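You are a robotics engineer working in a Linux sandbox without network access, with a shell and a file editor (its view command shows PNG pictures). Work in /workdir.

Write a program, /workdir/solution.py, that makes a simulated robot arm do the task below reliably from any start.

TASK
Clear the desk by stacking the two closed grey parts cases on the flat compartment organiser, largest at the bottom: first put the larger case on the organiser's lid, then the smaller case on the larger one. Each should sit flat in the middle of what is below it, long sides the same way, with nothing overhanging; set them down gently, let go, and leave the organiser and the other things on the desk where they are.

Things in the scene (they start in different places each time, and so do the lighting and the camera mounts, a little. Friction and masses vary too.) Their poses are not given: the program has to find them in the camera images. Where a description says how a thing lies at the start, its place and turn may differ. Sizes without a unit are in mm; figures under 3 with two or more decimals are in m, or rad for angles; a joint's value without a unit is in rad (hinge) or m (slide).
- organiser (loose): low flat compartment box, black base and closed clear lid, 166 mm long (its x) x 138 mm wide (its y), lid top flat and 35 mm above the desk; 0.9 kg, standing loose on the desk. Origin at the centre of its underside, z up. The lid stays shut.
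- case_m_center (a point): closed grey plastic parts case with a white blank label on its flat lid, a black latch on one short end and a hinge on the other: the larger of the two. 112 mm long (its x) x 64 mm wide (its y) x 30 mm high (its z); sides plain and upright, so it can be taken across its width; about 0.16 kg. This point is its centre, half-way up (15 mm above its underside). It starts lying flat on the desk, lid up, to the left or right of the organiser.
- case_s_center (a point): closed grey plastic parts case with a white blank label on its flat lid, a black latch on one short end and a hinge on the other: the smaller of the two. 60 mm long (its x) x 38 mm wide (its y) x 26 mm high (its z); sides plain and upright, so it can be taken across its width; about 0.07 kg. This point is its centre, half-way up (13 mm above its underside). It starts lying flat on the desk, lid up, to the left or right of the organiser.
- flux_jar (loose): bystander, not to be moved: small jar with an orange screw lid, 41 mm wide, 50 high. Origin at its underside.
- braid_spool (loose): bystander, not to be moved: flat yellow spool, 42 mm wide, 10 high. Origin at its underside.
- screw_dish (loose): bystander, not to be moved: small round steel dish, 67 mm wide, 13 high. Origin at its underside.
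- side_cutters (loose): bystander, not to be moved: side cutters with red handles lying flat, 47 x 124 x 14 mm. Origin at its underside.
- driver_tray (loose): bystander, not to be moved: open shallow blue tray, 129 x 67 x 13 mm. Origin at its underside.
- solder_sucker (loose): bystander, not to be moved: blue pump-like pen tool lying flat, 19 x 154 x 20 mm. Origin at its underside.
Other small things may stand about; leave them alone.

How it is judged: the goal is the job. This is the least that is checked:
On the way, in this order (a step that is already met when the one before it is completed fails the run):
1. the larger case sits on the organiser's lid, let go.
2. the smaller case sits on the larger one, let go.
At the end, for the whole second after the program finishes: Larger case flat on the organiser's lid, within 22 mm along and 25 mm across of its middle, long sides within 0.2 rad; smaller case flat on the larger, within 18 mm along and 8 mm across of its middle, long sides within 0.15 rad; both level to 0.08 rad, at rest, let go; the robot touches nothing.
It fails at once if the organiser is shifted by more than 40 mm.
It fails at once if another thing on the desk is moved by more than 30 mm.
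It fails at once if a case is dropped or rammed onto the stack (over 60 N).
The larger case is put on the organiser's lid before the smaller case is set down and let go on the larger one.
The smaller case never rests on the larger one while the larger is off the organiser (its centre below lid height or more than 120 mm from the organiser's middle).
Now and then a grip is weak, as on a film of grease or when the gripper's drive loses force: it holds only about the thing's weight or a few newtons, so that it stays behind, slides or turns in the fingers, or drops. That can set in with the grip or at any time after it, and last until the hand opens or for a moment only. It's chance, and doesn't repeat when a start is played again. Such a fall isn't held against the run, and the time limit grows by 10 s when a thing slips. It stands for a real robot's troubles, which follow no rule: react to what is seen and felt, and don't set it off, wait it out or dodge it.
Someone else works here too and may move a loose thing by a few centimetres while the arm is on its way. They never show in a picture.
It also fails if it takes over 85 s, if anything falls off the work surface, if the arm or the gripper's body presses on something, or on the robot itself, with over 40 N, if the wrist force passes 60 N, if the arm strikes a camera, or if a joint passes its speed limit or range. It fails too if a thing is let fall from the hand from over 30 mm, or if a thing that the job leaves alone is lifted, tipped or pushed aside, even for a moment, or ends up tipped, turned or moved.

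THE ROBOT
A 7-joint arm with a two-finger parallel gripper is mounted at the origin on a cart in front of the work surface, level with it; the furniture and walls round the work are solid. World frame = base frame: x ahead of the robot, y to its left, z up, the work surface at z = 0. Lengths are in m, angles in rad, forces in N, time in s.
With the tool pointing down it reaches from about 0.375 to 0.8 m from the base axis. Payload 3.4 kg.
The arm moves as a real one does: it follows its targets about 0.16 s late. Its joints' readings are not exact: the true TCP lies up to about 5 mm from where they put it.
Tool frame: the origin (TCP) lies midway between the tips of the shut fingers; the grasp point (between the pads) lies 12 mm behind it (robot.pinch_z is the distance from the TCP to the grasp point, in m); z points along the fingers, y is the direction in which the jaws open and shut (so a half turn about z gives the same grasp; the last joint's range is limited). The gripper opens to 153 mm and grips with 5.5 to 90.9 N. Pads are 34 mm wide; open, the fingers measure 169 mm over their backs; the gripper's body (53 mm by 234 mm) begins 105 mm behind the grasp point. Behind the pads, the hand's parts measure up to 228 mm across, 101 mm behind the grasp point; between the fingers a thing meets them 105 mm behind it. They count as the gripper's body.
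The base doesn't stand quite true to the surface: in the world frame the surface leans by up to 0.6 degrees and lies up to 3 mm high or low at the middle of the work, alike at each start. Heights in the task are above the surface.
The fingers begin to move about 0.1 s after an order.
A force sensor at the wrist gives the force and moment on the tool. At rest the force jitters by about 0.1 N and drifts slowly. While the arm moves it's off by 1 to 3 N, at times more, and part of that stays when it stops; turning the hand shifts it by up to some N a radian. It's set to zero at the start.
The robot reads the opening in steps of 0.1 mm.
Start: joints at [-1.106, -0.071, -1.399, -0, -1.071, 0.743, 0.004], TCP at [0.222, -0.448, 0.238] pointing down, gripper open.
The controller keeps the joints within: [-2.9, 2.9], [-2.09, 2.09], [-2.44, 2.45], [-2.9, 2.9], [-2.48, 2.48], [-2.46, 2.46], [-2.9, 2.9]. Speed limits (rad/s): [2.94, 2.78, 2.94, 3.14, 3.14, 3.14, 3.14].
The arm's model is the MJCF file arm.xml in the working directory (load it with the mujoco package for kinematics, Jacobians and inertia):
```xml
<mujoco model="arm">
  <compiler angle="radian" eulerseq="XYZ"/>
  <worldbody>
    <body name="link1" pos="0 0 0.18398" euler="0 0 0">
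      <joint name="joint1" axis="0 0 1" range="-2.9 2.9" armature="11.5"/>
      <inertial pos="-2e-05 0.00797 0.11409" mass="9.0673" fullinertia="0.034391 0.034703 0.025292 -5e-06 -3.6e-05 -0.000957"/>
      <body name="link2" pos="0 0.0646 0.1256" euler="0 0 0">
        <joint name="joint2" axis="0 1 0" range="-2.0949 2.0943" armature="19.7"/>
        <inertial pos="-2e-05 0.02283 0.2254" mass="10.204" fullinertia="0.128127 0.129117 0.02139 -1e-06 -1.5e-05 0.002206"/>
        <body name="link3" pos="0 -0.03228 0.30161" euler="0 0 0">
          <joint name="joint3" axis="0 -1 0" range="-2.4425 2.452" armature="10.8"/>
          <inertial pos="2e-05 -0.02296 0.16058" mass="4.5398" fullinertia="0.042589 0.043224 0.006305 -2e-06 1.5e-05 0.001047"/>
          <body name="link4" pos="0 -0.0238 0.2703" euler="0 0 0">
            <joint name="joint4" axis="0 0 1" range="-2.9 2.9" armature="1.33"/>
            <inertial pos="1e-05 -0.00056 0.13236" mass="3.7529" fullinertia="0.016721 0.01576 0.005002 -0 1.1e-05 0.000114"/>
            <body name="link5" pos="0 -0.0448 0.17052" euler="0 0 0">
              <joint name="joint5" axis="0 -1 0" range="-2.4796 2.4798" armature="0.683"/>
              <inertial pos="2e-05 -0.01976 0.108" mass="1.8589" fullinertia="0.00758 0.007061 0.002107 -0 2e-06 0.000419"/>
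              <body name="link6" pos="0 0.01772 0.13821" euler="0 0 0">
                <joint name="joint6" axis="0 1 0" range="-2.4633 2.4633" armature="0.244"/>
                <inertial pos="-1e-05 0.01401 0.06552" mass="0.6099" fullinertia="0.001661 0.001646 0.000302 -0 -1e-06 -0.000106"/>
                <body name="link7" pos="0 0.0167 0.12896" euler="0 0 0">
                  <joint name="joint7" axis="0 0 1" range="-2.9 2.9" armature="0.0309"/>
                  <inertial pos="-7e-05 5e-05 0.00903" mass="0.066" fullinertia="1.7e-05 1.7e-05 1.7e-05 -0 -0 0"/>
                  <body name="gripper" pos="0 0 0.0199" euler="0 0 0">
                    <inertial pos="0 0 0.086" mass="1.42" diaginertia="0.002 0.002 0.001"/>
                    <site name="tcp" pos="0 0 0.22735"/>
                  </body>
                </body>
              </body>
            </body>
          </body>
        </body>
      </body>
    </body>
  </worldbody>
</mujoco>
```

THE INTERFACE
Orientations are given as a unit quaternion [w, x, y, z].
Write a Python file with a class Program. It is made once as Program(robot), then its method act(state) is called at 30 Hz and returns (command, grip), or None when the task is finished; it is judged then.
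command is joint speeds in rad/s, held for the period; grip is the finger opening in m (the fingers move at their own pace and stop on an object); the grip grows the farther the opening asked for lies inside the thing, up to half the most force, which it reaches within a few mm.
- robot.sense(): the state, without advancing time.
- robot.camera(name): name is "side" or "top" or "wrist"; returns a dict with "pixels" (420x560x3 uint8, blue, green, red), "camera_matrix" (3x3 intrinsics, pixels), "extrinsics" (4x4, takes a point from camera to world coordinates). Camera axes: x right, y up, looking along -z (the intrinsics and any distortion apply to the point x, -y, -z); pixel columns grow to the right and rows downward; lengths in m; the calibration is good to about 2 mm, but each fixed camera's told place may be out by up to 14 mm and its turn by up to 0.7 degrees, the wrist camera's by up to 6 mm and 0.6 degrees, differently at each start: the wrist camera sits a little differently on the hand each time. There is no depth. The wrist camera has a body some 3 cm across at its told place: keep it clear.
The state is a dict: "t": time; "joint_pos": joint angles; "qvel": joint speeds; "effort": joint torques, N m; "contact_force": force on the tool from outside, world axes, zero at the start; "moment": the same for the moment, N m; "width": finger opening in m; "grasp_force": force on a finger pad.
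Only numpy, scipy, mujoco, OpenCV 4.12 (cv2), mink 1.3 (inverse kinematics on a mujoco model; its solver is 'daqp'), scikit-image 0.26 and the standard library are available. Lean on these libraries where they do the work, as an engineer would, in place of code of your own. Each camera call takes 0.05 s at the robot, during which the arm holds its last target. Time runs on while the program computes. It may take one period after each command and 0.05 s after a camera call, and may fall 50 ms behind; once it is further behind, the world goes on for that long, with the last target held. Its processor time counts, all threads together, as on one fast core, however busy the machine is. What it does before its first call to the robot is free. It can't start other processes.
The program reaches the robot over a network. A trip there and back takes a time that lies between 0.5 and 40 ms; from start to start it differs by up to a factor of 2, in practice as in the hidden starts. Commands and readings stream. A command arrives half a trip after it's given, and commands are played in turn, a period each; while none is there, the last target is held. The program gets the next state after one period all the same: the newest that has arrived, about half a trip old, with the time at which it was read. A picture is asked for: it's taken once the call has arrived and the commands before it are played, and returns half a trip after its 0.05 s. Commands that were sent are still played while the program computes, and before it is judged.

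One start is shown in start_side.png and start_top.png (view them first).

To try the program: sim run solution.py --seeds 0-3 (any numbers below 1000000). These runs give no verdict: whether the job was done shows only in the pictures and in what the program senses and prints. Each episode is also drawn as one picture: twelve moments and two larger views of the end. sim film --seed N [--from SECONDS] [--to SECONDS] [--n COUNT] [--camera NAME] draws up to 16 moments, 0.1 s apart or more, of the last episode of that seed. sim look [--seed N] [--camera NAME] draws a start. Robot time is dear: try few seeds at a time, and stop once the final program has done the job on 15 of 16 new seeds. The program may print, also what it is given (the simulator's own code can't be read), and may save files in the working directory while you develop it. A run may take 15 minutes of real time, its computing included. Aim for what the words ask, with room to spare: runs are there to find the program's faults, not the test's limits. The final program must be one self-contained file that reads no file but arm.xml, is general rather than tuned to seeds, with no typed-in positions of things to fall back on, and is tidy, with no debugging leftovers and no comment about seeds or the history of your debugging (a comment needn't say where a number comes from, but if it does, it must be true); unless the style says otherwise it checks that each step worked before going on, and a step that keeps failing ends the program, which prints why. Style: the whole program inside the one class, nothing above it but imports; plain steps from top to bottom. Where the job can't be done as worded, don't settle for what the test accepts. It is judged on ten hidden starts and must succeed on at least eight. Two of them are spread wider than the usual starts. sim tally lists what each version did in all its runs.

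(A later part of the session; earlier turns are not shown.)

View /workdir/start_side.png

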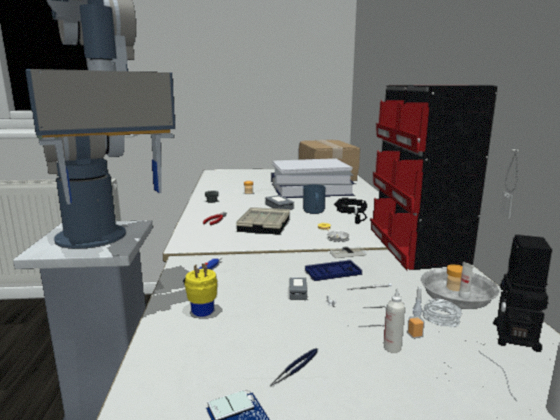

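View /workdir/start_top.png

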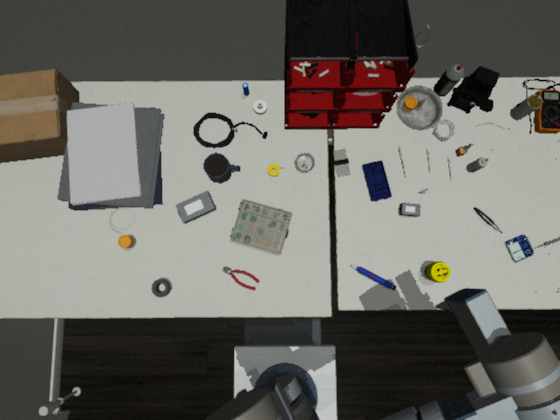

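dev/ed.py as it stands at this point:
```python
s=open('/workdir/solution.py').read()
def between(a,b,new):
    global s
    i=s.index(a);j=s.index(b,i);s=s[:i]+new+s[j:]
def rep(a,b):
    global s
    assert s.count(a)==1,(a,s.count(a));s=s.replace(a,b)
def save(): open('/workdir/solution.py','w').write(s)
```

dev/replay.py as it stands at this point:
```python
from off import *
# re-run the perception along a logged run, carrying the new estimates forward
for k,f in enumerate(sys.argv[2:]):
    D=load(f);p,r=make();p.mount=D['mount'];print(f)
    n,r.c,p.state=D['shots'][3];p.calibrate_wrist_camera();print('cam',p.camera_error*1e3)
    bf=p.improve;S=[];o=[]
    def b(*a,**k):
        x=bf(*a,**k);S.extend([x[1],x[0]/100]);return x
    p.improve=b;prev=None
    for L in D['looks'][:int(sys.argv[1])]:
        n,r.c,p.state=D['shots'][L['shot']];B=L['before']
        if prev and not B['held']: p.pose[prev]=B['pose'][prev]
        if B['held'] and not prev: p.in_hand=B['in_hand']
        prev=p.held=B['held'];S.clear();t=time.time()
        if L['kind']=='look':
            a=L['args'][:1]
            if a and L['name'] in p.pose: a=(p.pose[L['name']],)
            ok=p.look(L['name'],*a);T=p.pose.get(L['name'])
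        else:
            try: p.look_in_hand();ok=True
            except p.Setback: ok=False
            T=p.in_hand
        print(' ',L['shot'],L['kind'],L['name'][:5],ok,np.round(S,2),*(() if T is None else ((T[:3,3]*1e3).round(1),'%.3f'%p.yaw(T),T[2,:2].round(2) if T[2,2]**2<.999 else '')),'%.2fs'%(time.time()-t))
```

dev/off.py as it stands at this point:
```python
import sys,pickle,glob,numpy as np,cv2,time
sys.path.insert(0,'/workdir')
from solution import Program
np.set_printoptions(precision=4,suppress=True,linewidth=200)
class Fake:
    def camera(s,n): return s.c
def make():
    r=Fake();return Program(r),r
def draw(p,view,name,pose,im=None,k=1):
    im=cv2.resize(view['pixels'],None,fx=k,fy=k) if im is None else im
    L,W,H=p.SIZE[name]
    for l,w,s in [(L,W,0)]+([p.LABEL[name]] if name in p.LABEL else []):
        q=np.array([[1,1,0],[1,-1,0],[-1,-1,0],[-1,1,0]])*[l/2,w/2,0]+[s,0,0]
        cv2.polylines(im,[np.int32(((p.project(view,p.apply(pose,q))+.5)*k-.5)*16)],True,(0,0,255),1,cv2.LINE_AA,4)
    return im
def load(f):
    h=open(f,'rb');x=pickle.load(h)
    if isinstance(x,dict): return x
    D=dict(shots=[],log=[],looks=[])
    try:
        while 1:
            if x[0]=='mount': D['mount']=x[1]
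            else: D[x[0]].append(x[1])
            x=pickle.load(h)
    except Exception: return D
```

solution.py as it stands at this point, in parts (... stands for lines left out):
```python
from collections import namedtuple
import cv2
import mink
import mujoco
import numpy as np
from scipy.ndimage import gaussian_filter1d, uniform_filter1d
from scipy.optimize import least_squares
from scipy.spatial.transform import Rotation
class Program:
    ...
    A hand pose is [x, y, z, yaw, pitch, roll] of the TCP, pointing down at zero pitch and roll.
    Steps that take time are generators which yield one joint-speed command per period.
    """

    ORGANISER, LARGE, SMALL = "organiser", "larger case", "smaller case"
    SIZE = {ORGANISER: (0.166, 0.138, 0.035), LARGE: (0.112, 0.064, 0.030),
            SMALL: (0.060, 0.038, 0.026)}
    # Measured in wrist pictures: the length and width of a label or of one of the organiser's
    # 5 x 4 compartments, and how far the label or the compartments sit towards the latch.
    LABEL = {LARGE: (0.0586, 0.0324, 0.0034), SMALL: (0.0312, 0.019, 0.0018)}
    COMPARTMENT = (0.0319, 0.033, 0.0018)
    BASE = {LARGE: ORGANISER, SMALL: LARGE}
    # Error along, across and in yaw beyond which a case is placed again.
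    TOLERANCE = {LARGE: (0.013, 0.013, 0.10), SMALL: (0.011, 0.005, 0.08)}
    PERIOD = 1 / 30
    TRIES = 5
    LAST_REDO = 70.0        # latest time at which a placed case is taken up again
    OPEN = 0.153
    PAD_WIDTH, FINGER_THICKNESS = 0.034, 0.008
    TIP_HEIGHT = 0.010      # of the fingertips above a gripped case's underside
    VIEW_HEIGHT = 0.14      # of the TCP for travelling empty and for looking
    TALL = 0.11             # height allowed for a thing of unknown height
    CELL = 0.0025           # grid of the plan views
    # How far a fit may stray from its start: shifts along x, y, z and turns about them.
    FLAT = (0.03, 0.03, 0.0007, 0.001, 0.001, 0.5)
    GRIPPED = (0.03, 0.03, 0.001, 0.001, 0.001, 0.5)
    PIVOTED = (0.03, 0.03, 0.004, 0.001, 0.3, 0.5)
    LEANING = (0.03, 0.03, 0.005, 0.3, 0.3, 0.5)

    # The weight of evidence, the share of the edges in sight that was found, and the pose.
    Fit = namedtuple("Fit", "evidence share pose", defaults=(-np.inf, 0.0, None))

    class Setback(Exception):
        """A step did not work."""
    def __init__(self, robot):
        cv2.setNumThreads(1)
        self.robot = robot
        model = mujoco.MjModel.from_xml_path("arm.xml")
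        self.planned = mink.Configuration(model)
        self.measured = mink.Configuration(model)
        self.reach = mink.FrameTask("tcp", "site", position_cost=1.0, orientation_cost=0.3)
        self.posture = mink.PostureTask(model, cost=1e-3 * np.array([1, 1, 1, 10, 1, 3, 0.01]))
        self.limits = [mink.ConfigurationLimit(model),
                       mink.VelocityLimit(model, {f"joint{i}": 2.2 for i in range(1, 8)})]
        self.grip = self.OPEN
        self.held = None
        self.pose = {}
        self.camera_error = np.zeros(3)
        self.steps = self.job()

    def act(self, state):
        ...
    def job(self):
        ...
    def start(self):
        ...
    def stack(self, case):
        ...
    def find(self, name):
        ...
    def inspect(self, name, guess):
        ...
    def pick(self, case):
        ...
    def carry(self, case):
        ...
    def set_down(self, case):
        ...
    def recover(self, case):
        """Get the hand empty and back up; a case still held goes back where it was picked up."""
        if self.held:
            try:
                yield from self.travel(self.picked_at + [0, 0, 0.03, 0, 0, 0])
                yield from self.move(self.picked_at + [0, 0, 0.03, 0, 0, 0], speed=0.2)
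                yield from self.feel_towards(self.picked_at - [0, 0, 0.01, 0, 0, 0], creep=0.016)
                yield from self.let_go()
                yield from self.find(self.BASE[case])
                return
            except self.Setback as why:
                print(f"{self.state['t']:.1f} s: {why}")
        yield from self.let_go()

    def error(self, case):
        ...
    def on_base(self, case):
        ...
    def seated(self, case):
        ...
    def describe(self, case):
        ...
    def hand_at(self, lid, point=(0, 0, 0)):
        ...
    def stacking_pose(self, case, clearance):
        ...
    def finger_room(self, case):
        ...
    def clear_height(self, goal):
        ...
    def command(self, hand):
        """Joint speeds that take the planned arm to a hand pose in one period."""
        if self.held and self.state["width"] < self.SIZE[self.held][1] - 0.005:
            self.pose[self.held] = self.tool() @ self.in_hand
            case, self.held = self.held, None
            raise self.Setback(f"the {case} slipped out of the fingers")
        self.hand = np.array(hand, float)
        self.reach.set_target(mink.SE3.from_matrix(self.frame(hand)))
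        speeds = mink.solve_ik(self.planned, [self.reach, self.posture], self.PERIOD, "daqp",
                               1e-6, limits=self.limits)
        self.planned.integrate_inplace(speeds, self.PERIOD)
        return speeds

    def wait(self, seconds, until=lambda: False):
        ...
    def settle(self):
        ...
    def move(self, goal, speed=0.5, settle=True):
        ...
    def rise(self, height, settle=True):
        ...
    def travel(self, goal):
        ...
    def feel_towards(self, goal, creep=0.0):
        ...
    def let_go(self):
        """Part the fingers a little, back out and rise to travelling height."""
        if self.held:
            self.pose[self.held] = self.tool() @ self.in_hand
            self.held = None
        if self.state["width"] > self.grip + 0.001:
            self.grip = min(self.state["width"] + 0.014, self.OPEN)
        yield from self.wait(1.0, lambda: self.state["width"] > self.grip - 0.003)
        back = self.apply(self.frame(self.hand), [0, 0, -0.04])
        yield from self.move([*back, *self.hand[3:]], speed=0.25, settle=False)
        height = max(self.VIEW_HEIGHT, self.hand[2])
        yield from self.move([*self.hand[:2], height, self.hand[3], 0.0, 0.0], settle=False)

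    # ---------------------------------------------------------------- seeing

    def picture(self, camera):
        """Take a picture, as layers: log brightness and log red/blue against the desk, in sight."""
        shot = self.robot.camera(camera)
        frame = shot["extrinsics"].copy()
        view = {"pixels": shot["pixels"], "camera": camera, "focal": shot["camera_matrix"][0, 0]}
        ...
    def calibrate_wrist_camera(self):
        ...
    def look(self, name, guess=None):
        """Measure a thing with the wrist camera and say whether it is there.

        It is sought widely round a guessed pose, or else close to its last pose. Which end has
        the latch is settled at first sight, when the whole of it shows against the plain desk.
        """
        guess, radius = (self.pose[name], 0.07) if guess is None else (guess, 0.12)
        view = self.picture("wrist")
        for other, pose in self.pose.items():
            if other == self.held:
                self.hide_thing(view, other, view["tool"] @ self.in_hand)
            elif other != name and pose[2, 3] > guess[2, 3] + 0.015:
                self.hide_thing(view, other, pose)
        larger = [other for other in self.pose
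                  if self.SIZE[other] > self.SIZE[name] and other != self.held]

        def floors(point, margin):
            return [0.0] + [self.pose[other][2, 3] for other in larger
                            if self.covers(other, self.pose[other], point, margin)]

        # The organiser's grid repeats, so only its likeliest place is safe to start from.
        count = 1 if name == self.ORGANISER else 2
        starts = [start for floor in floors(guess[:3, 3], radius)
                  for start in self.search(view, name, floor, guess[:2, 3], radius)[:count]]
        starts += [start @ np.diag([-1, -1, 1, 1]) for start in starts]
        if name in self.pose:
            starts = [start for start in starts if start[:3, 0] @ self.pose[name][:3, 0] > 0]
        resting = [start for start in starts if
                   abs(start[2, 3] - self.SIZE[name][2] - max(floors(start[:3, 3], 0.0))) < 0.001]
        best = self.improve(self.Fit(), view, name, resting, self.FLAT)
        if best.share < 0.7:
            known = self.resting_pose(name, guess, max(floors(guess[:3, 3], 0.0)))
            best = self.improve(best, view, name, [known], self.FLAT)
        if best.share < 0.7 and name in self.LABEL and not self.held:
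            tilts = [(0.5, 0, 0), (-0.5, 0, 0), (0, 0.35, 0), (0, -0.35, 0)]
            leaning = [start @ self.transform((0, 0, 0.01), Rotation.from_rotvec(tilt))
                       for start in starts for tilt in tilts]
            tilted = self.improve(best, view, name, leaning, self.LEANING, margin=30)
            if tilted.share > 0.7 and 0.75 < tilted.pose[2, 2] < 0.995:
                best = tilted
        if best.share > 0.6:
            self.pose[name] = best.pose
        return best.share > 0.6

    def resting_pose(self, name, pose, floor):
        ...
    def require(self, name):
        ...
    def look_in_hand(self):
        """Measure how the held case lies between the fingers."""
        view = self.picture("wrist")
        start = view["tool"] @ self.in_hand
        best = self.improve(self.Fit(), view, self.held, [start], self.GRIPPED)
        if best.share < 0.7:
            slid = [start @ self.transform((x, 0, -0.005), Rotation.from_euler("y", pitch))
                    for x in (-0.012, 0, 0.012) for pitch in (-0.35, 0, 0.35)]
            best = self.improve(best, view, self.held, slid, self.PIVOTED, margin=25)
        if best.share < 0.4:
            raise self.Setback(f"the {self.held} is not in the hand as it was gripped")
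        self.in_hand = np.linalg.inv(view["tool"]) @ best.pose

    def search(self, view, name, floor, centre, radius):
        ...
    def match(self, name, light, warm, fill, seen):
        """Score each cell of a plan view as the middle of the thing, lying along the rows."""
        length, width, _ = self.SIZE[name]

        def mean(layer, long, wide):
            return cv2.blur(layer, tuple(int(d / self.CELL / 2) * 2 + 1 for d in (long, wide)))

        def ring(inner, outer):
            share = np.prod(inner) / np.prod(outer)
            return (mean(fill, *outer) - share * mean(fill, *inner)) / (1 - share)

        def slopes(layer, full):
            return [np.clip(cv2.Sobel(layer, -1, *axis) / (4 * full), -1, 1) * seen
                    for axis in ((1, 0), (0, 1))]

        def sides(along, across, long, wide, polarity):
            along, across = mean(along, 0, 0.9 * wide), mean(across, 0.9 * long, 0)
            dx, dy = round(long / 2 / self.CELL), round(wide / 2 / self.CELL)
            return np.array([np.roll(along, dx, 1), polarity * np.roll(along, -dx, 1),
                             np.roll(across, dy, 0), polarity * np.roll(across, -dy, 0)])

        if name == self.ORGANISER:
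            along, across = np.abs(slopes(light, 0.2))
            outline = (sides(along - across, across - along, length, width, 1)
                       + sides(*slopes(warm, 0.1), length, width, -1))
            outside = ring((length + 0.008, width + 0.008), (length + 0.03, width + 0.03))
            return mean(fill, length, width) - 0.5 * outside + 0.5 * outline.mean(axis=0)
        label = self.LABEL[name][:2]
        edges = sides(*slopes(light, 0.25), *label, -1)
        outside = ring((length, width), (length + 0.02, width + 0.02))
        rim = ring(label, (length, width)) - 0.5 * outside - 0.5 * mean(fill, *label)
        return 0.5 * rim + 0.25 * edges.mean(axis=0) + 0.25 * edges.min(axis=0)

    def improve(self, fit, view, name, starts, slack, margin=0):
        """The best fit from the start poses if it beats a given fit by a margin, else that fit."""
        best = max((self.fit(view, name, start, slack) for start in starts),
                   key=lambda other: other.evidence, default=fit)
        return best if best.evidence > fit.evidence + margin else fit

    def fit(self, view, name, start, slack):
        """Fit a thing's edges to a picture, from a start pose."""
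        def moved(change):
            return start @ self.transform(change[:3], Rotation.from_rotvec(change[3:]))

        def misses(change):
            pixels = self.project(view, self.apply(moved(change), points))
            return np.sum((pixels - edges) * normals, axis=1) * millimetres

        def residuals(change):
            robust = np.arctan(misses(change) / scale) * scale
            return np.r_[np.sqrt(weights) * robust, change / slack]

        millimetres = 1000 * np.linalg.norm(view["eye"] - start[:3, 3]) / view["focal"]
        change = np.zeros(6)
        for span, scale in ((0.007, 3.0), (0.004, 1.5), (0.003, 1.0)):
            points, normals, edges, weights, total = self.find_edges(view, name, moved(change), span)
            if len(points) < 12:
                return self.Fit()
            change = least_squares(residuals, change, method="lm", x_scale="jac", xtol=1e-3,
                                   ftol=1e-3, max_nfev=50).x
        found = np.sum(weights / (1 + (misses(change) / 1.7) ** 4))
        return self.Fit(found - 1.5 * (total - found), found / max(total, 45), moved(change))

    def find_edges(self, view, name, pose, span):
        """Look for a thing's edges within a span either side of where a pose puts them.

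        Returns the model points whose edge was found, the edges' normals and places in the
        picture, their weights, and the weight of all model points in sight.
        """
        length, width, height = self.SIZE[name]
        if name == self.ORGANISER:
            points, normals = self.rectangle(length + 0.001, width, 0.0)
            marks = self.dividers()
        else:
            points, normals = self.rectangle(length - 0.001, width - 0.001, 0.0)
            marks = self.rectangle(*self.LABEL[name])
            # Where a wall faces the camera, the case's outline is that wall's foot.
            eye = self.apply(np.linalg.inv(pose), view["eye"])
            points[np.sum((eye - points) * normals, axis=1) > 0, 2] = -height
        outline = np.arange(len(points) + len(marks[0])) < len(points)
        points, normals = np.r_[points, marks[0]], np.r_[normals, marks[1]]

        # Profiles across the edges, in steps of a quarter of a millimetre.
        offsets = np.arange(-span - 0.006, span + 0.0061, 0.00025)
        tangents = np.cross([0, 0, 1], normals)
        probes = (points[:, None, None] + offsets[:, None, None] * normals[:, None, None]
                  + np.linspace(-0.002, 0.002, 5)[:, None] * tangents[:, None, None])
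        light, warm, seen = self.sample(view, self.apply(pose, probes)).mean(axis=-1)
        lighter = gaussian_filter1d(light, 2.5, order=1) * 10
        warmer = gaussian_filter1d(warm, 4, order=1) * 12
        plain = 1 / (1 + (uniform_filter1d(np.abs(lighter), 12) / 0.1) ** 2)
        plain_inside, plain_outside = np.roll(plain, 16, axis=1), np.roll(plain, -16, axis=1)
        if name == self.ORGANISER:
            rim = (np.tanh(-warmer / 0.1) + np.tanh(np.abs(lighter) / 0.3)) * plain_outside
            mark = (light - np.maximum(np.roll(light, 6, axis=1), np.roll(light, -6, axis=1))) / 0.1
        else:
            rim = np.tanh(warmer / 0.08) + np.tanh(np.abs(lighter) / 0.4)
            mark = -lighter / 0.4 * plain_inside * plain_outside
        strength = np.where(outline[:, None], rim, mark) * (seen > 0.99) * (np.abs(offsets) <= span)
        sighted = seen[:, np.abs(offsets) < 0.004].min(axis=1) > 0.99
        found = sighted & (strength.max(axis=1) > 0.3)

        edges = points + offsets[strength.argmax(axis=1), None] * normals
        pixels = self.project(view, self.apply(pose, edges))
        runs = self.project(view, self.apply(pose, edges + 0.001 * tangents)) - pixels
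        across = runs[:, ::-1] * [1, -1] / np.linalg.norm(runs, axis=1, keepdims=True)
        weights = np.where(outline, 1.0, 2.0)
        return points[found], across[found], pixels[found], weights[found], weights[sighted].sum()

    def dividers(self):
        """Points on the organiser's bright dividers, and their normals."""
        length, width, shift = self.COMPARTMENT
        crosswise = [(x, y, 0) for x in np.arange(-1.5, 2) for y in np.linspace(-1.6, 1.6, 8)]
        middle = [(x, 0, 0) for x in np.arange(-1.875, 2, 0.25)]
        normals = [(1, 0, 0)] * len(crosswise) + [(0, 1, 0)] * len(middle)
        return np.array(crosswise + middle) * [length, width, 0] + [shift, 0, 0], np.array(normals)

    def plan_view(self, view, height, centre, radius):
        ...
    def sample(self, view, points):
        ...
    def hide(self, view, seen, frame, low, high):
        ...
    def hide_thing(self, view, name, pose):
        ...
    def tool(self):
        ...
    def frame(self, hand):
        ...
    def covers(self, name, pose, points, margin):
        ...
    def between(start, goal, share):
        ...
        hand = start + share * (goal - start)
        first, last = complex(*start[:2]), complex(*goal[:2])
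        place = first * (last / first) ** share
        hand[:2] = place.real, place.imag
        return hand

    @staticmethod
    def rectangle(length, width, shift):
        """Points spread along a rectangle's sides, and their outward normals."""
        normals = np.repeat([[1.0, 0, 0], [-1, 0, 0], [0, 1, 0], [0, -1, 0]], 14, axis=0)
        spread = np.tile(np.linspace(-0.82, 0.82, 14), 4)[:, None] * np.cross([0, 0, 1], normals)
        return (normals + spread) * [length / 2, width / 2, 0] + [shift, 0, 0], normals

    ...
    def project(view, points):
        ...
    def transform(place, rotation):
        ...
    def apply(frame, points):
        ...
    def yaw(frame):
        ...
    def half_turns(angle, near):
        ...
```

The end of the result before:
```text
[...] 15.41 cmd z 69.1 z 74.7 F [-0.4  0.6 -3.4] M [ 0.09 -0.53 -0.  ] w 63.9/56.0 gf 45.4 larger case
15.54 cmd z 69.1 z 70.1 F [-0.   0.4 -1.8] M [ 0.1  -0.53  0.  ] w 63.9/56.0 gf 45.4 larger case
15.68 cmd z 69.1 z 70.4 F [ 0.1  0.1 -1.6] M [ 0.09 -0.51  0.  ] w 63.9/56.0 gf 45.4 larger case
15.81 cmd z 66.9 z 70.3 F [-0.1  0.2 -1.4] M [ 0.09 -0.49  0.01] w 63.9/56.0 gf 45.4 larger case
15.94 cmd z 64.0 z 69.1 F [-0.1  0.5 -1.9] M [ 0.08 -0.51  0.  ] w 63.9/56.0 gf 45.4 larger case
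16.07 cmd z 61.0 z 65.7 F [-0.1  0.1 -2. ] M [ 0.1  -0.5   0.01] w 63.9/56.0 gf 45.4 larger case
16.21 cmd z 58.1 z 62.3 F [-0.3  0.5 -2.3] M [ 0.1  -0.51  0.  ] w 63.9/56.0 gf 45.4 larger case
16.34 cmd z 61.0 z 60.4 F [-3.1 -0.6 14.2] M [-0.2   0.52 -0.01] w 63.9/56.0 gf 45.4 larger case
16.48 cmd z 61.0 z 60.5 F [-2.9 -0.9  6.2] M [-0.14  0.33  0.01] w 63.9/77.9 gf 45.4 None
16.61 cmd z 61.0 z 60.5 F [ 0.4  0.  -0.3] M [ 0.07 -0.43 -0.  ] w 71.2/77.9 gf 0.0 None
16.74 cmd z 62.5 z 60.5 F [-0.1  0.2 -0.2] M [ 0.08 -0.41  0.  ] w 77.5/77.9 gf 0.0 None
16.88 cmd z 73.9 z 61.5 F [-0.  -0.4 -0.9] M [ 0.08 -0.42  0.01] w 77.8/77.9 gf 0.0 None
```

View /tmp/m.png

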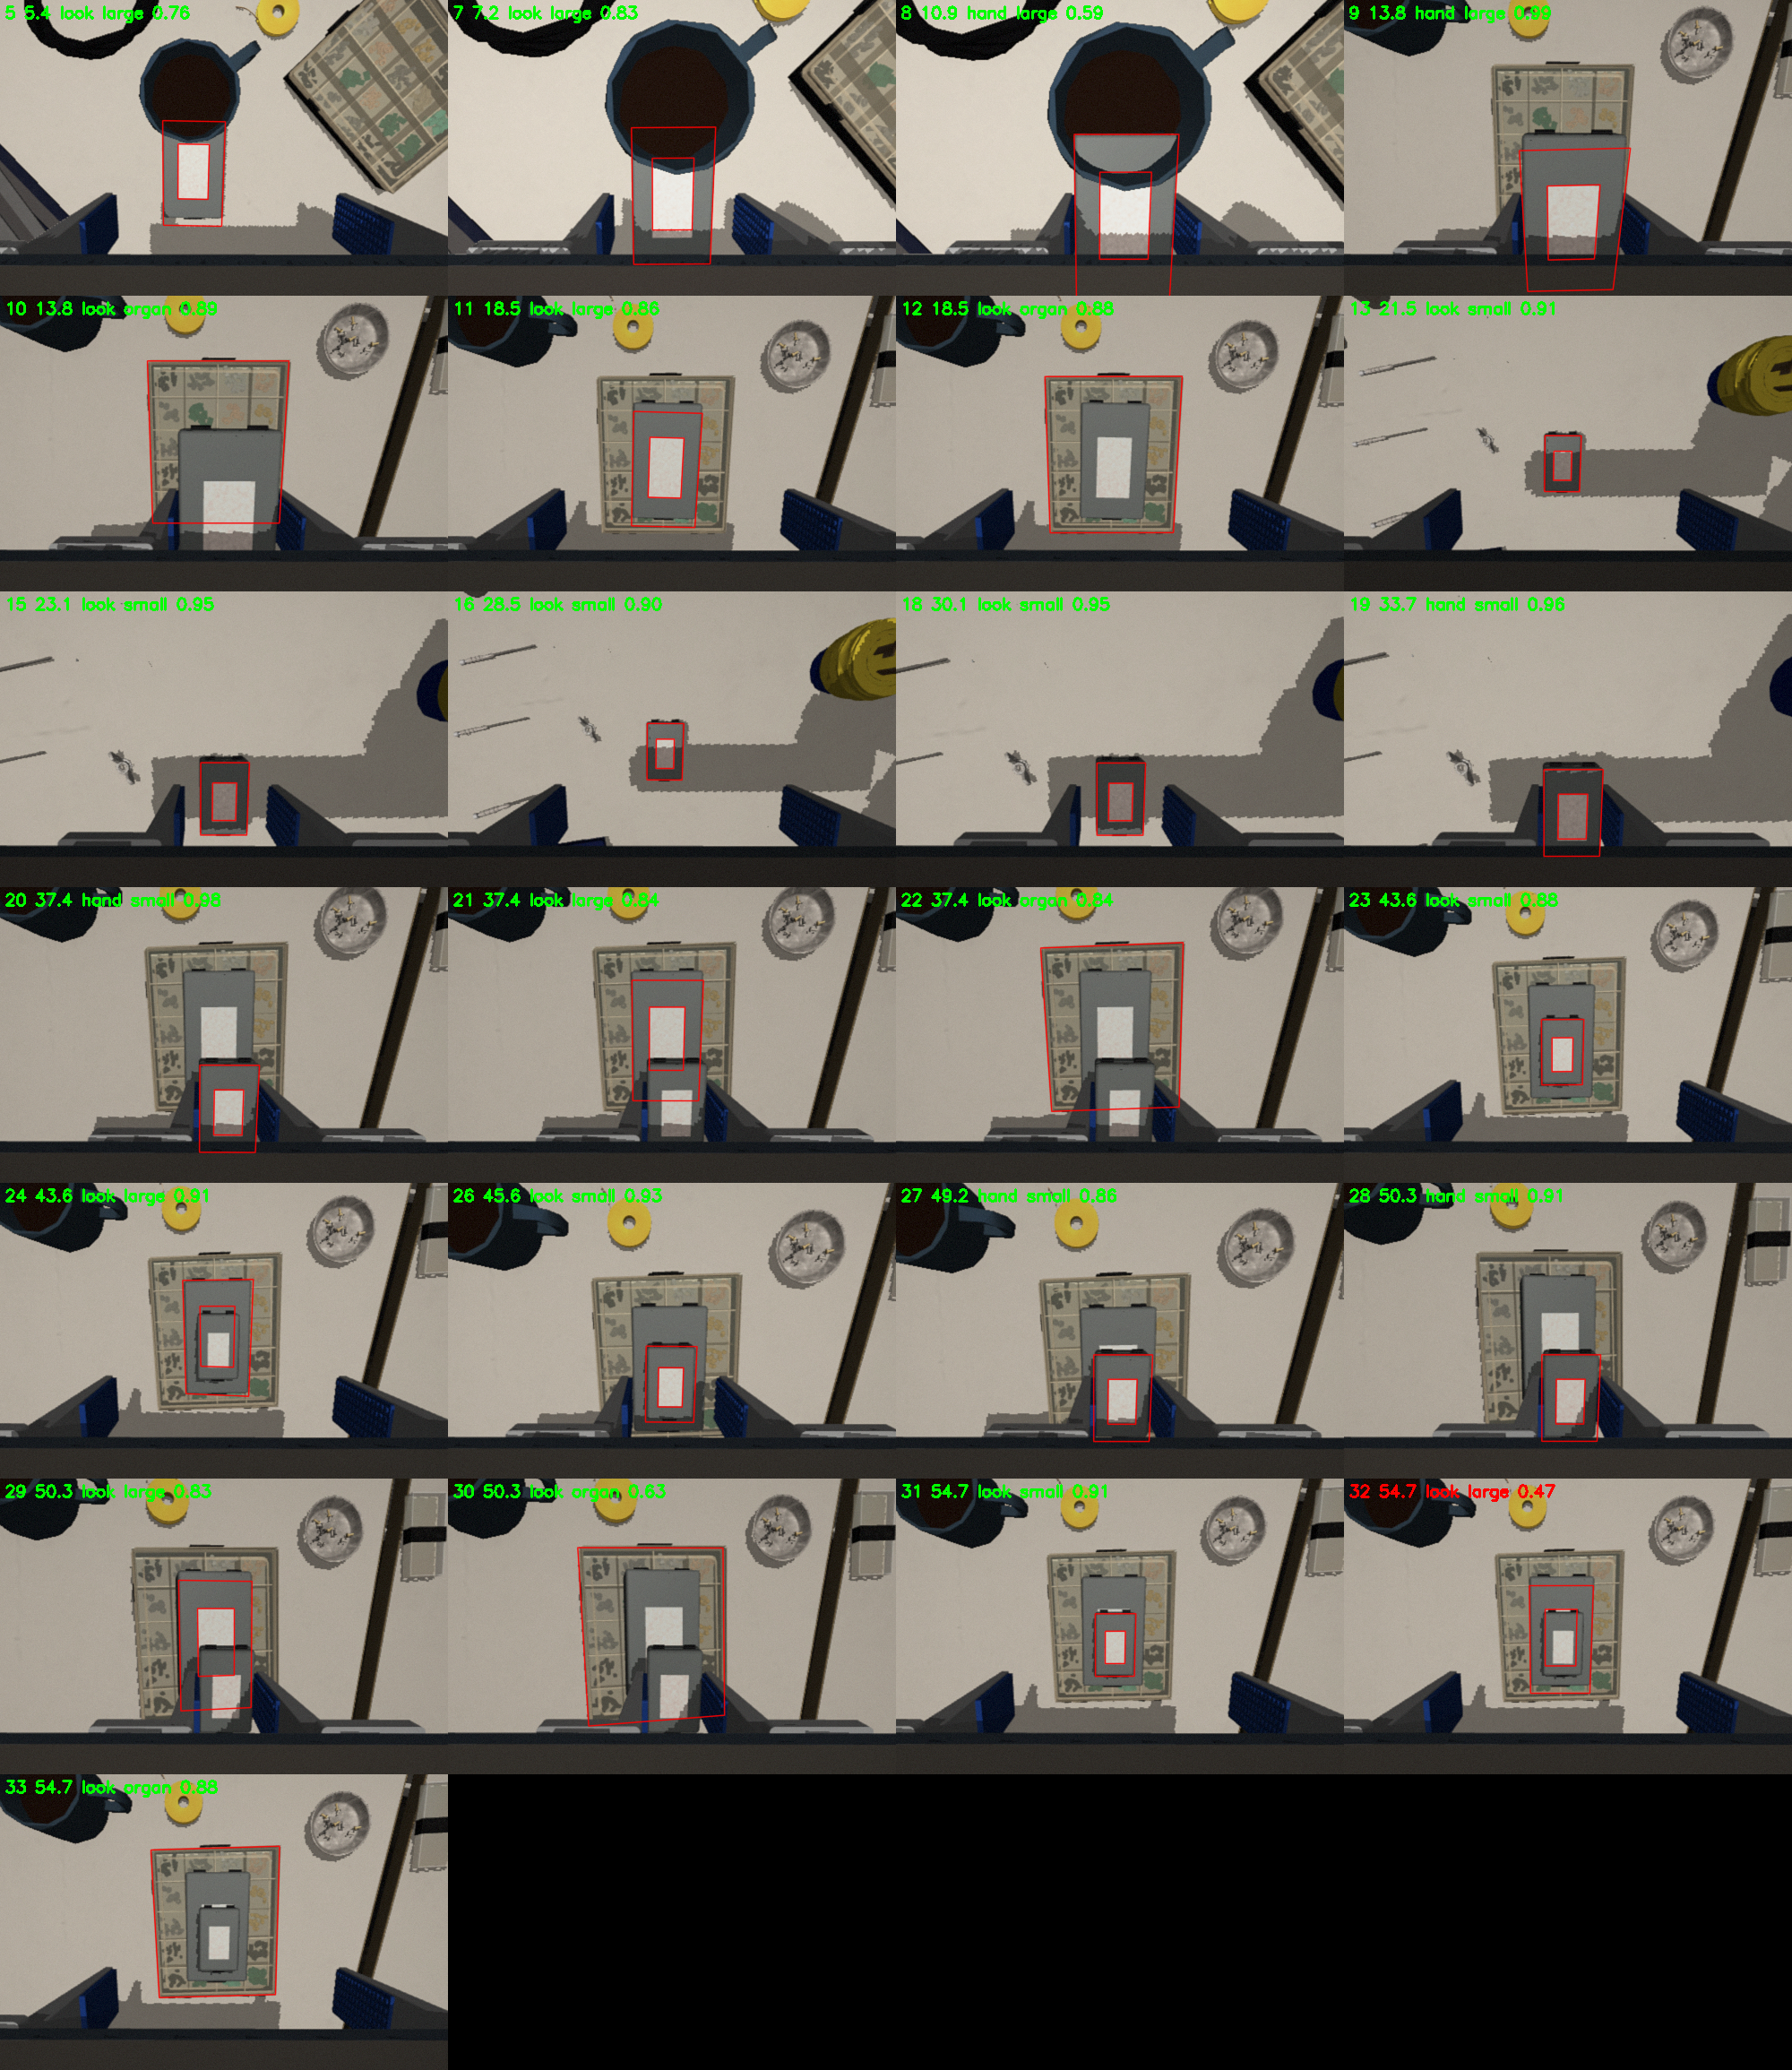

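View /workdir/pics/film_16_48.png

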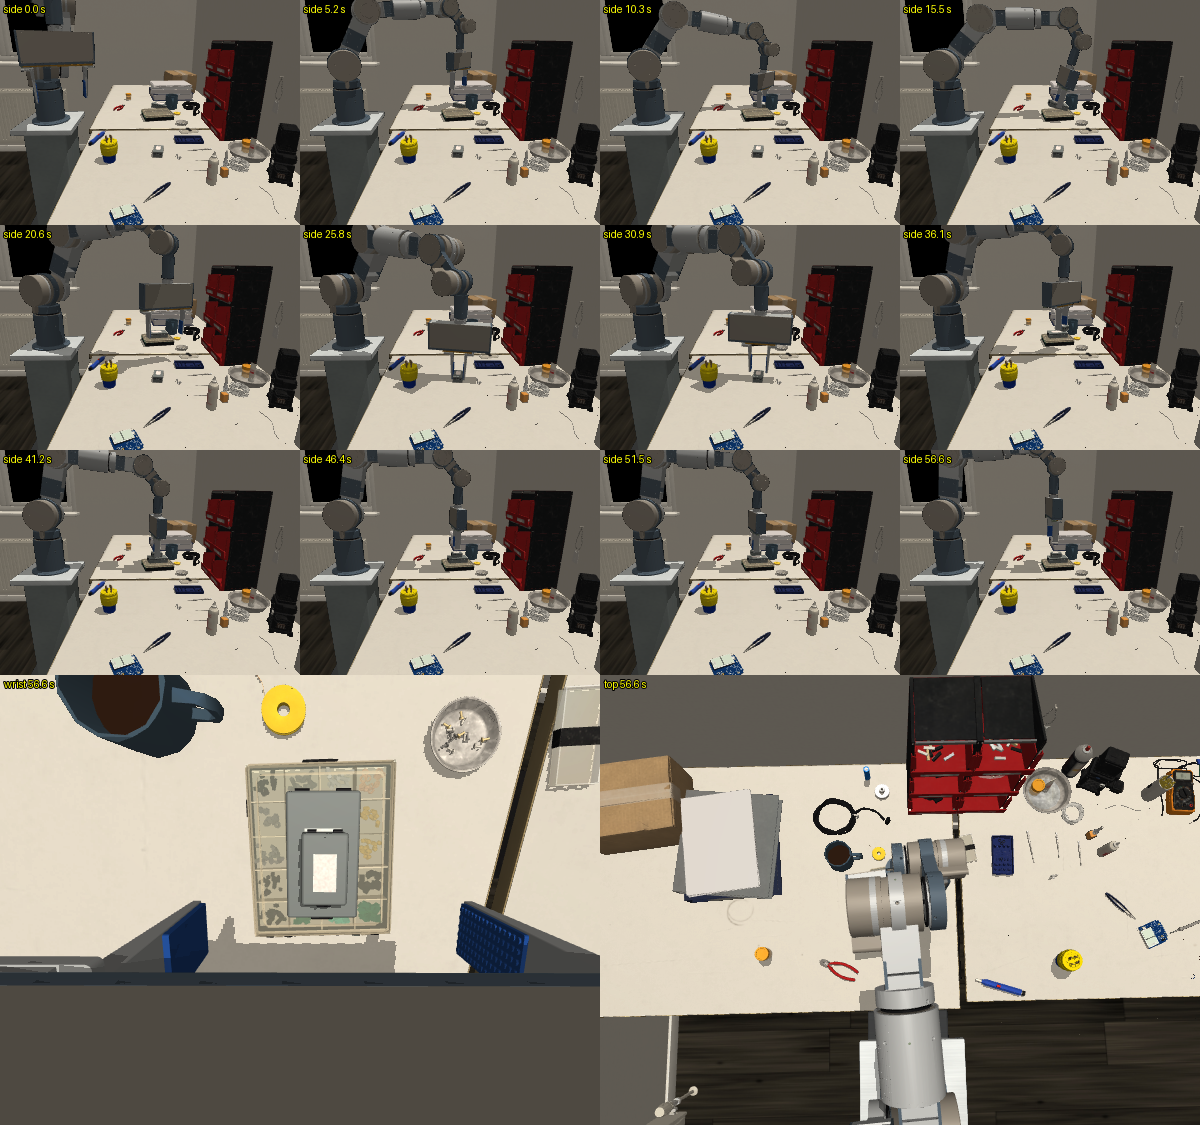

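```bash
cd /workdir; python - <<'E'
import sys; sys.path.insert(0,'dev')
from ed import *
between("    # Measured in wrist","    BASE = {",'''    # Length and width, measured in wrist pictures.
    LABEL = {LARGE: (0.0586, 0.0324), SMALL: (0.0312, 0.019)}
    COMPARTMENT = (0.0319, 0.033)
''')
rep("    PIVOTED = (0.03, 0.03, 0.004, 0.001, 0.3, 0.5)\n","    SLID = (0.03, 0.03, 0.005, 0.001, 0.001, 0.5)\n")
rep("        self.held = None\n        self.pose = {}","        self.held = None\n        self.released = None\n        self.pose = {}")
rep('''            self.pose[self.held] = self.tool() @ self.in_hand
            case, self.held = self.held, None
            raise self.Setback(f"the {case} slipped''','''            self.note_release()
            raise self.Setback(f"the {self.released} slipped''')
rep('''            self.pose[self.held] = self.tool() @ self.in_hand
            self.held = None
''','''            self.note_release()
''')
rep("    # ---------------------------------------------------------------- seeing",'''    def note_release(self):
        self.pose[self.held] = self.tool() @ self.in_hand
        self.held, self.released = None, self.held

    # ---------------------------------------------------------------- seeing''')
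rep('''        """Measure a thing with the wrist camera and say whether it is there.

        It is sought widely round a guessed pose, or else close to its last pose. Which end has
        the latch is settled at first sight, when the whole of it shows against the plain desk.
        """''','''        """Measure a thing, widely round a guess or else near its last pose; say if it is there."""''')
between("        starts += [start @ np.diag","        resting = [","")
rep("if best.share < 0.7 and name in self.LABEL and not self.held:","if best.share < 0.75 and name == self.released and not self.held:")
rep('''            slid = [start @ self.transform((x, 0, -0.005), Rotation.from_euler("y", pitch))
                    for x in (-0.012, 0, 0.012) for pitch in (-0.35, 0, 0.35)]
            best = self.improve(best, view, self.held, slid, self.PIVOTED, margin=25)''','''            slid = [start @ self.transform((x, 0, z), Rotation.identity())
                    for x in (-0.012, 0, 0.012) for z in (0, -0.01)]
            best = self.improve(best, view, self.held, slid, self.SLID, margin=25)''')
rep("label = self.LABEL[name][:2]","label = self.LABEL[name]")
between("    def fit(self","    def find_edges",'''    def fit(self, view, name, start, slack):
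        """Fit a thing's edges to a picture, from a start pose.

        Its marks (the label or the dividers) sit a few millimetres towards one end, so their
        shift is a seventh unknown.
        """
        def moved(change):
            return start @ self.transform(change[:3], Rotation.from_rotvec(change[3:6]))

        def misses(change):
            shifted = points + np.outer(is_mark, [change[6], 0, 0])
            pixels = self.project(view, self.apply(moved(change), shifted))
            return np.sum((pixels - edges) * normals, axis=1) * millimetres

        def residuals(change):
            robust = np.arctan(misses(change) / scale) * scale
            return np.r_[np.sqrt(weights) * robust, change / (*slack, 0.0012)]

        millimetres = 1000 * np.linalg.norm(view["eye"] - start[:3, 3]) / view["focal"]
        change = np.zeros(7)
        for span, scale in ((0.007, 3.0), (0.005, 1.5), (0.003, 1.0)):
            points, is_mark, normals, edges, total = self.find_edges(
                view, name, moved(change), change[6], span)
            if len(points) < 12:
                return self.Fit()
            weights = 1.0 + is_mark
            change = least_squares(residuals, change, method="lm", x_scale="jac", xtol=1e-3,
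                                   ftol=1e-3, max_nfev=50).x
        found = np.sum(weights / (1 + (misses(change) / 1.7) ** 4))
        return self.Fit(found - 1.5 * (total - found), found / max(total, 45), moved(change))

''')
rep("def find_edges(self, view, name, pose, span):","def find_edges(self, view, name, pose, shift, span):")
rep('''        Returns the model points whose edge was found, the edges' normals and places in the
        picture, their weights, and the weight of all model points in sight.''','''        Returns the model points whose edge was found, which of them are marks, the edges' normals
        and places in the picture, and the number of points in sight, marks counting double.''')
rep("length + 0.001, width, 0.0)","length + 0.001, width)")
rep("width - 0.001, 0.0)","width - 0.001)")
rep("        outline = np.arange(len(points) + len(marks[0])) < len(points)\n","        is_mark = np.arange(len(points) + len(marks[0])) >= len(points)\n")
rep("np.r_[normals, marks[1]]\n","np.r_[normals, marks[1]]\n        shifted = points + np.outer(is_mark, [shift, 0, 0])\n")
rep("probes = (points[:, None, None]","probes = (shifted[:, None, None]")
rep("np.where(outline[:, None], rim, mark)","np.where(is_mark[:, None], mark, rim)")
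rep("edges = points + offsets[","edges = shifted + offsets[")
rep('''        weights = np.where(outline, 1.0, 2.0)
        return points[found], across[found], pixels[found], weights[found], weights[sighted].sum()''','''        total = np.sum(1.0 + is_mark[sighted])
        return points[found], is_mark[found], across[found], pixels[found], total''')
rep('''        length, width, shift = self.COMPARTMENT
''','')
rep("* [length, width, 0] + [shift, 0, 0], np.array(normals)","* [*self.COMPARTMENT, 0], np.array(normals)")
rep("Points on the organiser's bright dividers,","Points on the bright dividers of the organiser's 5 x 4 compartments,")
rep("def rectangle(length, width, shift):","def rectangle(length, width):")
rep(" + [shift, 0, 0], normals",", normals")
rep('''                yield from self.travel(self.picked_at + [0, 0, 0.03, 0, 0, 0])
                yield from self.move(self.picked_at + [0, 0, 0.03, 0, 0, 0], speed=0.2)
                yield from self.feel_towards(self.picked_at - [0, 0, 0.01, 0, 0, 0], creep=0.016)
''','''                above = self.picked_at + [0, 0, 0.05, 0, 0, 0]
                yield from self.travel(above)
                yield from self.move(above, speed=0.2)
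                yield from self.feel_towards(self.picked_at - [0, 0, 0.01, 0, 0, 0], creep=0.016)
''')
save()
s=open('dev/off.py').read()
s=s.replace("[p.LABEL[name]]","[(*p.LABEL[name],0)] * 0")
open('dev/off.py','w').write(s)
E
python dev/replay.py 40 data/r1799219757* data/r17992195*| cut -c1-110
```

```text
data/r1799219757195054040.pkl
cam [ 0.5209  3.0382 -1.7056]
  2 look organ True [0.92 1.23] [544.   62.5  35.9] 1.892  0.10s
  4 look organ True [0.93 1.25] [544.1  62.6  35.8] 1.891  0.07s
  5 look large True [0.91 1.31] [483.5 212.5  30.9] 0.137  0.14s
  7 look large True [0.94 1.29] [482.8 211.6  31.1] 0.138  0.09s
  8 hand large True [0.98 0.84] [ -1.2  -0.4 -20.7] -0.004  0.04s
  9 hand large True [0.98 0.89] [ -1.1  -0.4 -21. ] 0.000  0.04s
  10 look organ True [0.91 0.53] [543.8  61.1  35.2] 1.890  0.08s
  11 look large True [0.92 1.33] [541.4  72.4  66. ] 1.887  0.14s
  12 look organ True [0.86 0.47] [544.1  62.5  35.4] 1.893  0.08s
  13 look small True [0.95 1.46] [ 402.3 -368.3   26.9] 3.069  0.09s
  15 look small True [0.97 1.56] [ 402.  -367.9   27.8] 3.076  0.08s
  16 hand small True [0.98 0.92] [ -0.2  -0.8 -17. ] -0.004  0.04s
  17 hand small True [1.   0.89] [ -0.3  -0.8 -17.7] 0.004  0.04s
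  18 look large True [0.95 0.76] [543.6  64.   65.7] 1.889  0.12s
  19 look organ True [0.87 0.41] [543.9  61.5  35.4] 1.891  0.07s
  20 look small True [0.93 1.39] [544.9  64.3  91.8] 1.902  0.15s
  21 look large True [ 0.4  -0.78  0.94  0.48] [544.7  64.   65.3] 1.887  0.15s
  22 look organ True [0.86 0.52] [544.2  62.7  35.5] 1.895  0.07s
data/r1799219757243317828.pkl
cam [ 6.4699 -2.8064 -3.8935]
  2 look organ True [0.87 1.04] [607.2  39.5  36.9] 0.158  0.09s
  4 look organ True [0.86 0.99] [607.2  39.5  37. ] 0.158  0.07s
  5 look large True [0.75 0.64] [657.4 252.4  30.6] 2.516  0.14s
  7 look large True [0.83 0.87] [656.2 252.   30.7] 2.513  0.09s
  8 hand large True [ 0.59 -0.02  0.59 -0.02] [ -1.7  -0.3 -21.1] 3.141  0.20s
  9 hand large True [0.94 0.73] [ -1.9  -0.1 -22.2] -3.139  0.04s
  10 look organ True [0.9  0.45] [607.7  39.9  35.6] 0.159  0.07s
  11 look large True [0.9  1.24] [604.7  39.7  67.2] 0.131  0.15s
  12 look organ True [0.88 0.54] [607.5  39.3  36.6] 0.156  0.08s
  13 look small True [0.92 1.33] [ 569.8 -426.2   27.3] 1.390  0.09s
  15 look small True [0.98 1.47] [ 569.  -425.6   27.5] 1.393  0.09s
  16 look small True [0.89 1.23] [ 570.  -425.9   27.2] 1.385  0.09s
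  18 look small True [0.98 1.46] [ 569.  -425.5   27.4] 1.379  0.08s
  19 hand small True [0.99 0.91] [ -1.   -0.6 -17.2] -0.002  0.03s
  20 hand small True [0.99 0.91] [ -0.8  -0.4 -18.1] -0.002  0.03s
  21 look large True [0.9  0.79] [606.2  40.1  67.4] 0.127  0.12s
  22 look organ True [0.87 0.39] [607.7  39.6  36.4] 0.161  0.07s
  23 look small True [0.89 1.21] [600.8  40.2  94.4] 0.131  0.14s
  24 look large True [0.75 0.21] [606.8  40.6  67.1] 0.128  0.11s
  26 look small True [0.91 1.31] [601.9  40.1  93.7] 0.119  0.11s
  27 hand small True [0.86 0.67] [ -3.4   0.8 -15.9] 0.003  0.03s
  28 hand small True [0.9  0.78] [ -3.6   0.8 -15.6] 0.001  0.03s
  29 look large True [ 0.33 -1.08  0.99  0.82] [606.9  40.6  67. ] 0.136  0.13s
  30 look organ True [0.74 0.21] [607.   42.6  35.7] 0.166  0.07s
  31 look small True [0.91 1.3 ] [598.7  38.8  93.9] 0.148  0.15s
  32 look large False [ 0.48 -0.25  0.48 -0.25] [606.9  40.6  67. ] 0.136  0.14s
  33 look organ True [0.87 0.49] [607.7  39.4  36.7] 0.158  0.07s
data/r1799219757254770767.pkl
cam [-0.0381  0.5568  1.1352]
  2 look organ True [0.92 1.21] [445.5  21.2  36.3] 0.507  0.09s
  4 look organ True [0.95 1.32] [445.5  21.2  36.3] 0.507  0.07s
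  5 look large True [0.99 1.63] [591.9 263.5  31.7] 0.496  0.10s
  7 look large True [0.99 1.48] [591.7 262.9  31.6] 0.502  0.08s
  8 hand large True [0.95 0.83] [ -0.7  -0.1 -20.8] 0.001  0.03s
  9 hand large True [0.96 0.85] [ -1.2  -0.1 -21.3] -0.002  0.03s
  10 look organ True [0.93 0.52] [445.7  21.4  35.4] 0.510  0.07s
  11 look large True [0.91 1.31] [444.9  21.   67.1] 0.505  0.14s
  12 look organ True [0.92 0.63] [445.9  21.1  35.9] 0.508  0.07s
  13 look small True [0.95 1.49] [ 486.5 -439.2   27.4] 0.741  0.09s
  15 look small True [0.95 1.49] [ 486.5 -439.4   27.9] 0.744  0.08s
  16 look small True [0.96 1.5 ] [ 487.7 -440.8   27.4] 0.737  0.09s
  18 look small True [0.96 1.51] [ 487.5 -440.9   27.9] 0.749  0.08s
  19 hand small True [0.86 0.84] [ -1.4  -0.2 -17.9] 3.134  0.04s
  20 hand small True [0.91 1.01] [ -1.4  -0.2 -19.9] 3.131  0.04s
  21 look large True [0.96 0.9 ] [447.1  22.3  66.7] 0.501  0.12s
  22 look organ True [0.91 0.48] [445.8  21.1  35.9] 0.509  0.08s
  23 look small True [0.87 1.11] [445.6  21.5  93.2] 0.499  0.16s
  24 look large True [ 0.36 -0.99  0.86  0.36] [447.1  22.2  66.9] 0.501  0.14s
  25 look organ True [0.9  0.58] [445.8  21.1  35.9] 0.507  0.07s
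data/r1799219534748015779.pkl
cam [ 4.6995  1.999  -4.4694]
  2 look organ True [0.89 1.11] [431.1 118.4  36.7] 2.324  0.09s
  4 look organ True [0.9  1.16] [431.1 118.4  36.7] 2.325  0.07s
  5 look large True [0.96 1.51] [523.3 322.4  31.8] 2.781  0.10s
  7 look large True [0.96 1.09] [522.8 321.6  30.8] 2.784  0.09s
  8 hand large True [0.97 0.77] [  0.6  -0.4 -21.1] -0.005  0.03s
  9 hand large True [0.94 0.67] [  0.9  -0.2 -22. ] 0.008  0.03s
  10 look organ True [0.92 0.56] [431.6 117.5  36.2] 2.325  0.07s
  11 look large True [0.89 1.21] [431.9 119.1  67.1] 2.327  0.14s
  12 look organ True [0.86 0.47] [431.1 118.5  36.3] 2.328  0.07s
  13 look small False [ 0.43 -0.73  0.43 -0.73] 0.13s
  14 look small True [0.89 1.22] [ 559.5 -295.9   27.1] 2.129  0.09s
  16 look small True [0.99 1.49] [ 558.3 -295.7   27.4] 2.128  0.08s
  17 hand small True [0.99 0.94] [  1.9  -0.9 -16.9] -3.140  0.03s
  18 hand small True [0.96 0.84] [  1.8  -0.8 -17.6] -3.139  0.03s
  19 look large True [ 0.48 -0.48  0.85  0.54] [431.2 119.3  66.7] 2.334  0.14s
  20 look organ True [0.86 0.37] [431.7 117.5  36.2] 2.326  0.07s
  21 look small True [0.87 1.15] [433.6 118.6  93.5] 2.333  0.12s
  22 look large True [ 0.38 -0.85  0.91  0.44] [432.  119.1  66.4] 2.325  0.14s
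  23 look organ True [0.83 0.47] [431.3 118.6  36.3] 2.326  0.07s
data/r1799219534806677796.pkl
cam [-3.4733  1.8263 -0.8309]
  2 look organ True [0.91 1.16] [476.3  85.2  35.2] 1.943  0.08s
  4 look organ True [0.93 1.24] [476.3  85.3  35.2] 1.943  0.07s
  5 look large True [0.93 1.38] [ 459.7 -308.    31.5] 1.007  0.10s
  7 look large True [0.97 1.41] [ 458.4 -308.9   32. ] 1.014  0.08s
  8 hand large True [0.62 0.05 0.62 0.05] [ -0.7  -0.4 -20.8] -0.003  0.17s
  9 hand large True [0.96 0.83] [ -0.1  -0.3 -22. ] 0.001  0.03s
  10 look organ True [0.96 0.62] [475.8  84.9  35.2] 1.947  0.07s
  11 look large True [0.9  1.26] [476.8  85.6  66.2] 1.941  0.14s
  12 look organ True [0.9  0.55] [475.7  85.2  34.8] 1.942  0.07s
  13 look small True [0.98 1.6 ] [426.4 233.3  26.8] 0.404  0.15s
  15 look small True [0.93 1.4 ] [425.2 232.8  26.5] 0.400  0.09s
  16 hand small True [0.89 0.92] [  2.1   0.1 -17.2] 0.004  0.04s
  17 hand small True [0.92 1.02] [  1.7   0.3 -18.3] 0.006  0.04s
  18 look large True [0.91 0.71] [476.7  85.   65.2] 1.936  0.12s
  19 look organ True [0.86 0.41] [475.   84.7  35.9] 1.941  0.08s
  20 look small True [0.96 1.5 ] [476.   91.2  91.8] 1.939  0.17s
  21 look large True [ 0.24 -1.35  0.87  0.38] [478.4  82.4  66.8] 1.942  0.15s
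  22 look organ True [0.82 0.45] [476.2  83.3  36.6] 1.942  0.08s
data/r1799219534814148705.pkl
cam [0.2384 0.5859 1.0665]
  2 look organ True [0.92 1.22] [423.5  72.9  36.9] 2.021  0.10s
  4 look organ True [0.92 1.21] [423.6  72.9  36.9] 2.021  0.07s
  5 look large True [0.96 1.5 ] [ 511.  -276.5   32.4] 2.282  0.11s
  7 look large True [0.98 1.43] [ 510.9 -277.6   32.3] 2.278  0.09s
  8 hand large True [0.96 0.88] [  1.5  -0.6 -21.2] 3.138  0.04s
  9 hand large True [0.99 0.93] [  1.1  -0.5 -22.2] 3.139  0.04s
  10 look organ True [0.9 0.5] [423.6  71.9  35.6] 2.019  0.07s
  11 look large True [0.97 1.54] [424.7  74.3  66.7] 2.018  0.15s
  12 look organ True [0.87 0.48] [423.4  73.   36.5] 2.023  0.08s
  13 look small True [0.99 1.64] [360.5 409.8  26.9] 2.439  0.10s
  15 look small True [1.   1.67] [359.7 408.8  26.9] 2.441  0.09s
  16 hand small True [1. 1.] [  1.6  -0.2 -16.9] -0.002  0.04s
  17 hand small True [1.   0.99] [  1.4  -0.1 -17.4] -0.002  0.04s
  18 look large True [0.95 0.85] [425.2  72.3  66.8] 2.016  0.12s
  19 look organ True [0.87 0.37] [423.6  72.2  35.9] 2.019  0.08s
  20 look small True [0.88 1.17] [425.8  74.6  93.8] 2.017  0.16s
  21 look large True [ 0.55 -0.18  0.91  0.43] [425.   75.   66.5] 2.019  0.14s
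  22 look organ True [0.86 0.46] [423.7  73.2  36.4] 2.023  0.07s
```

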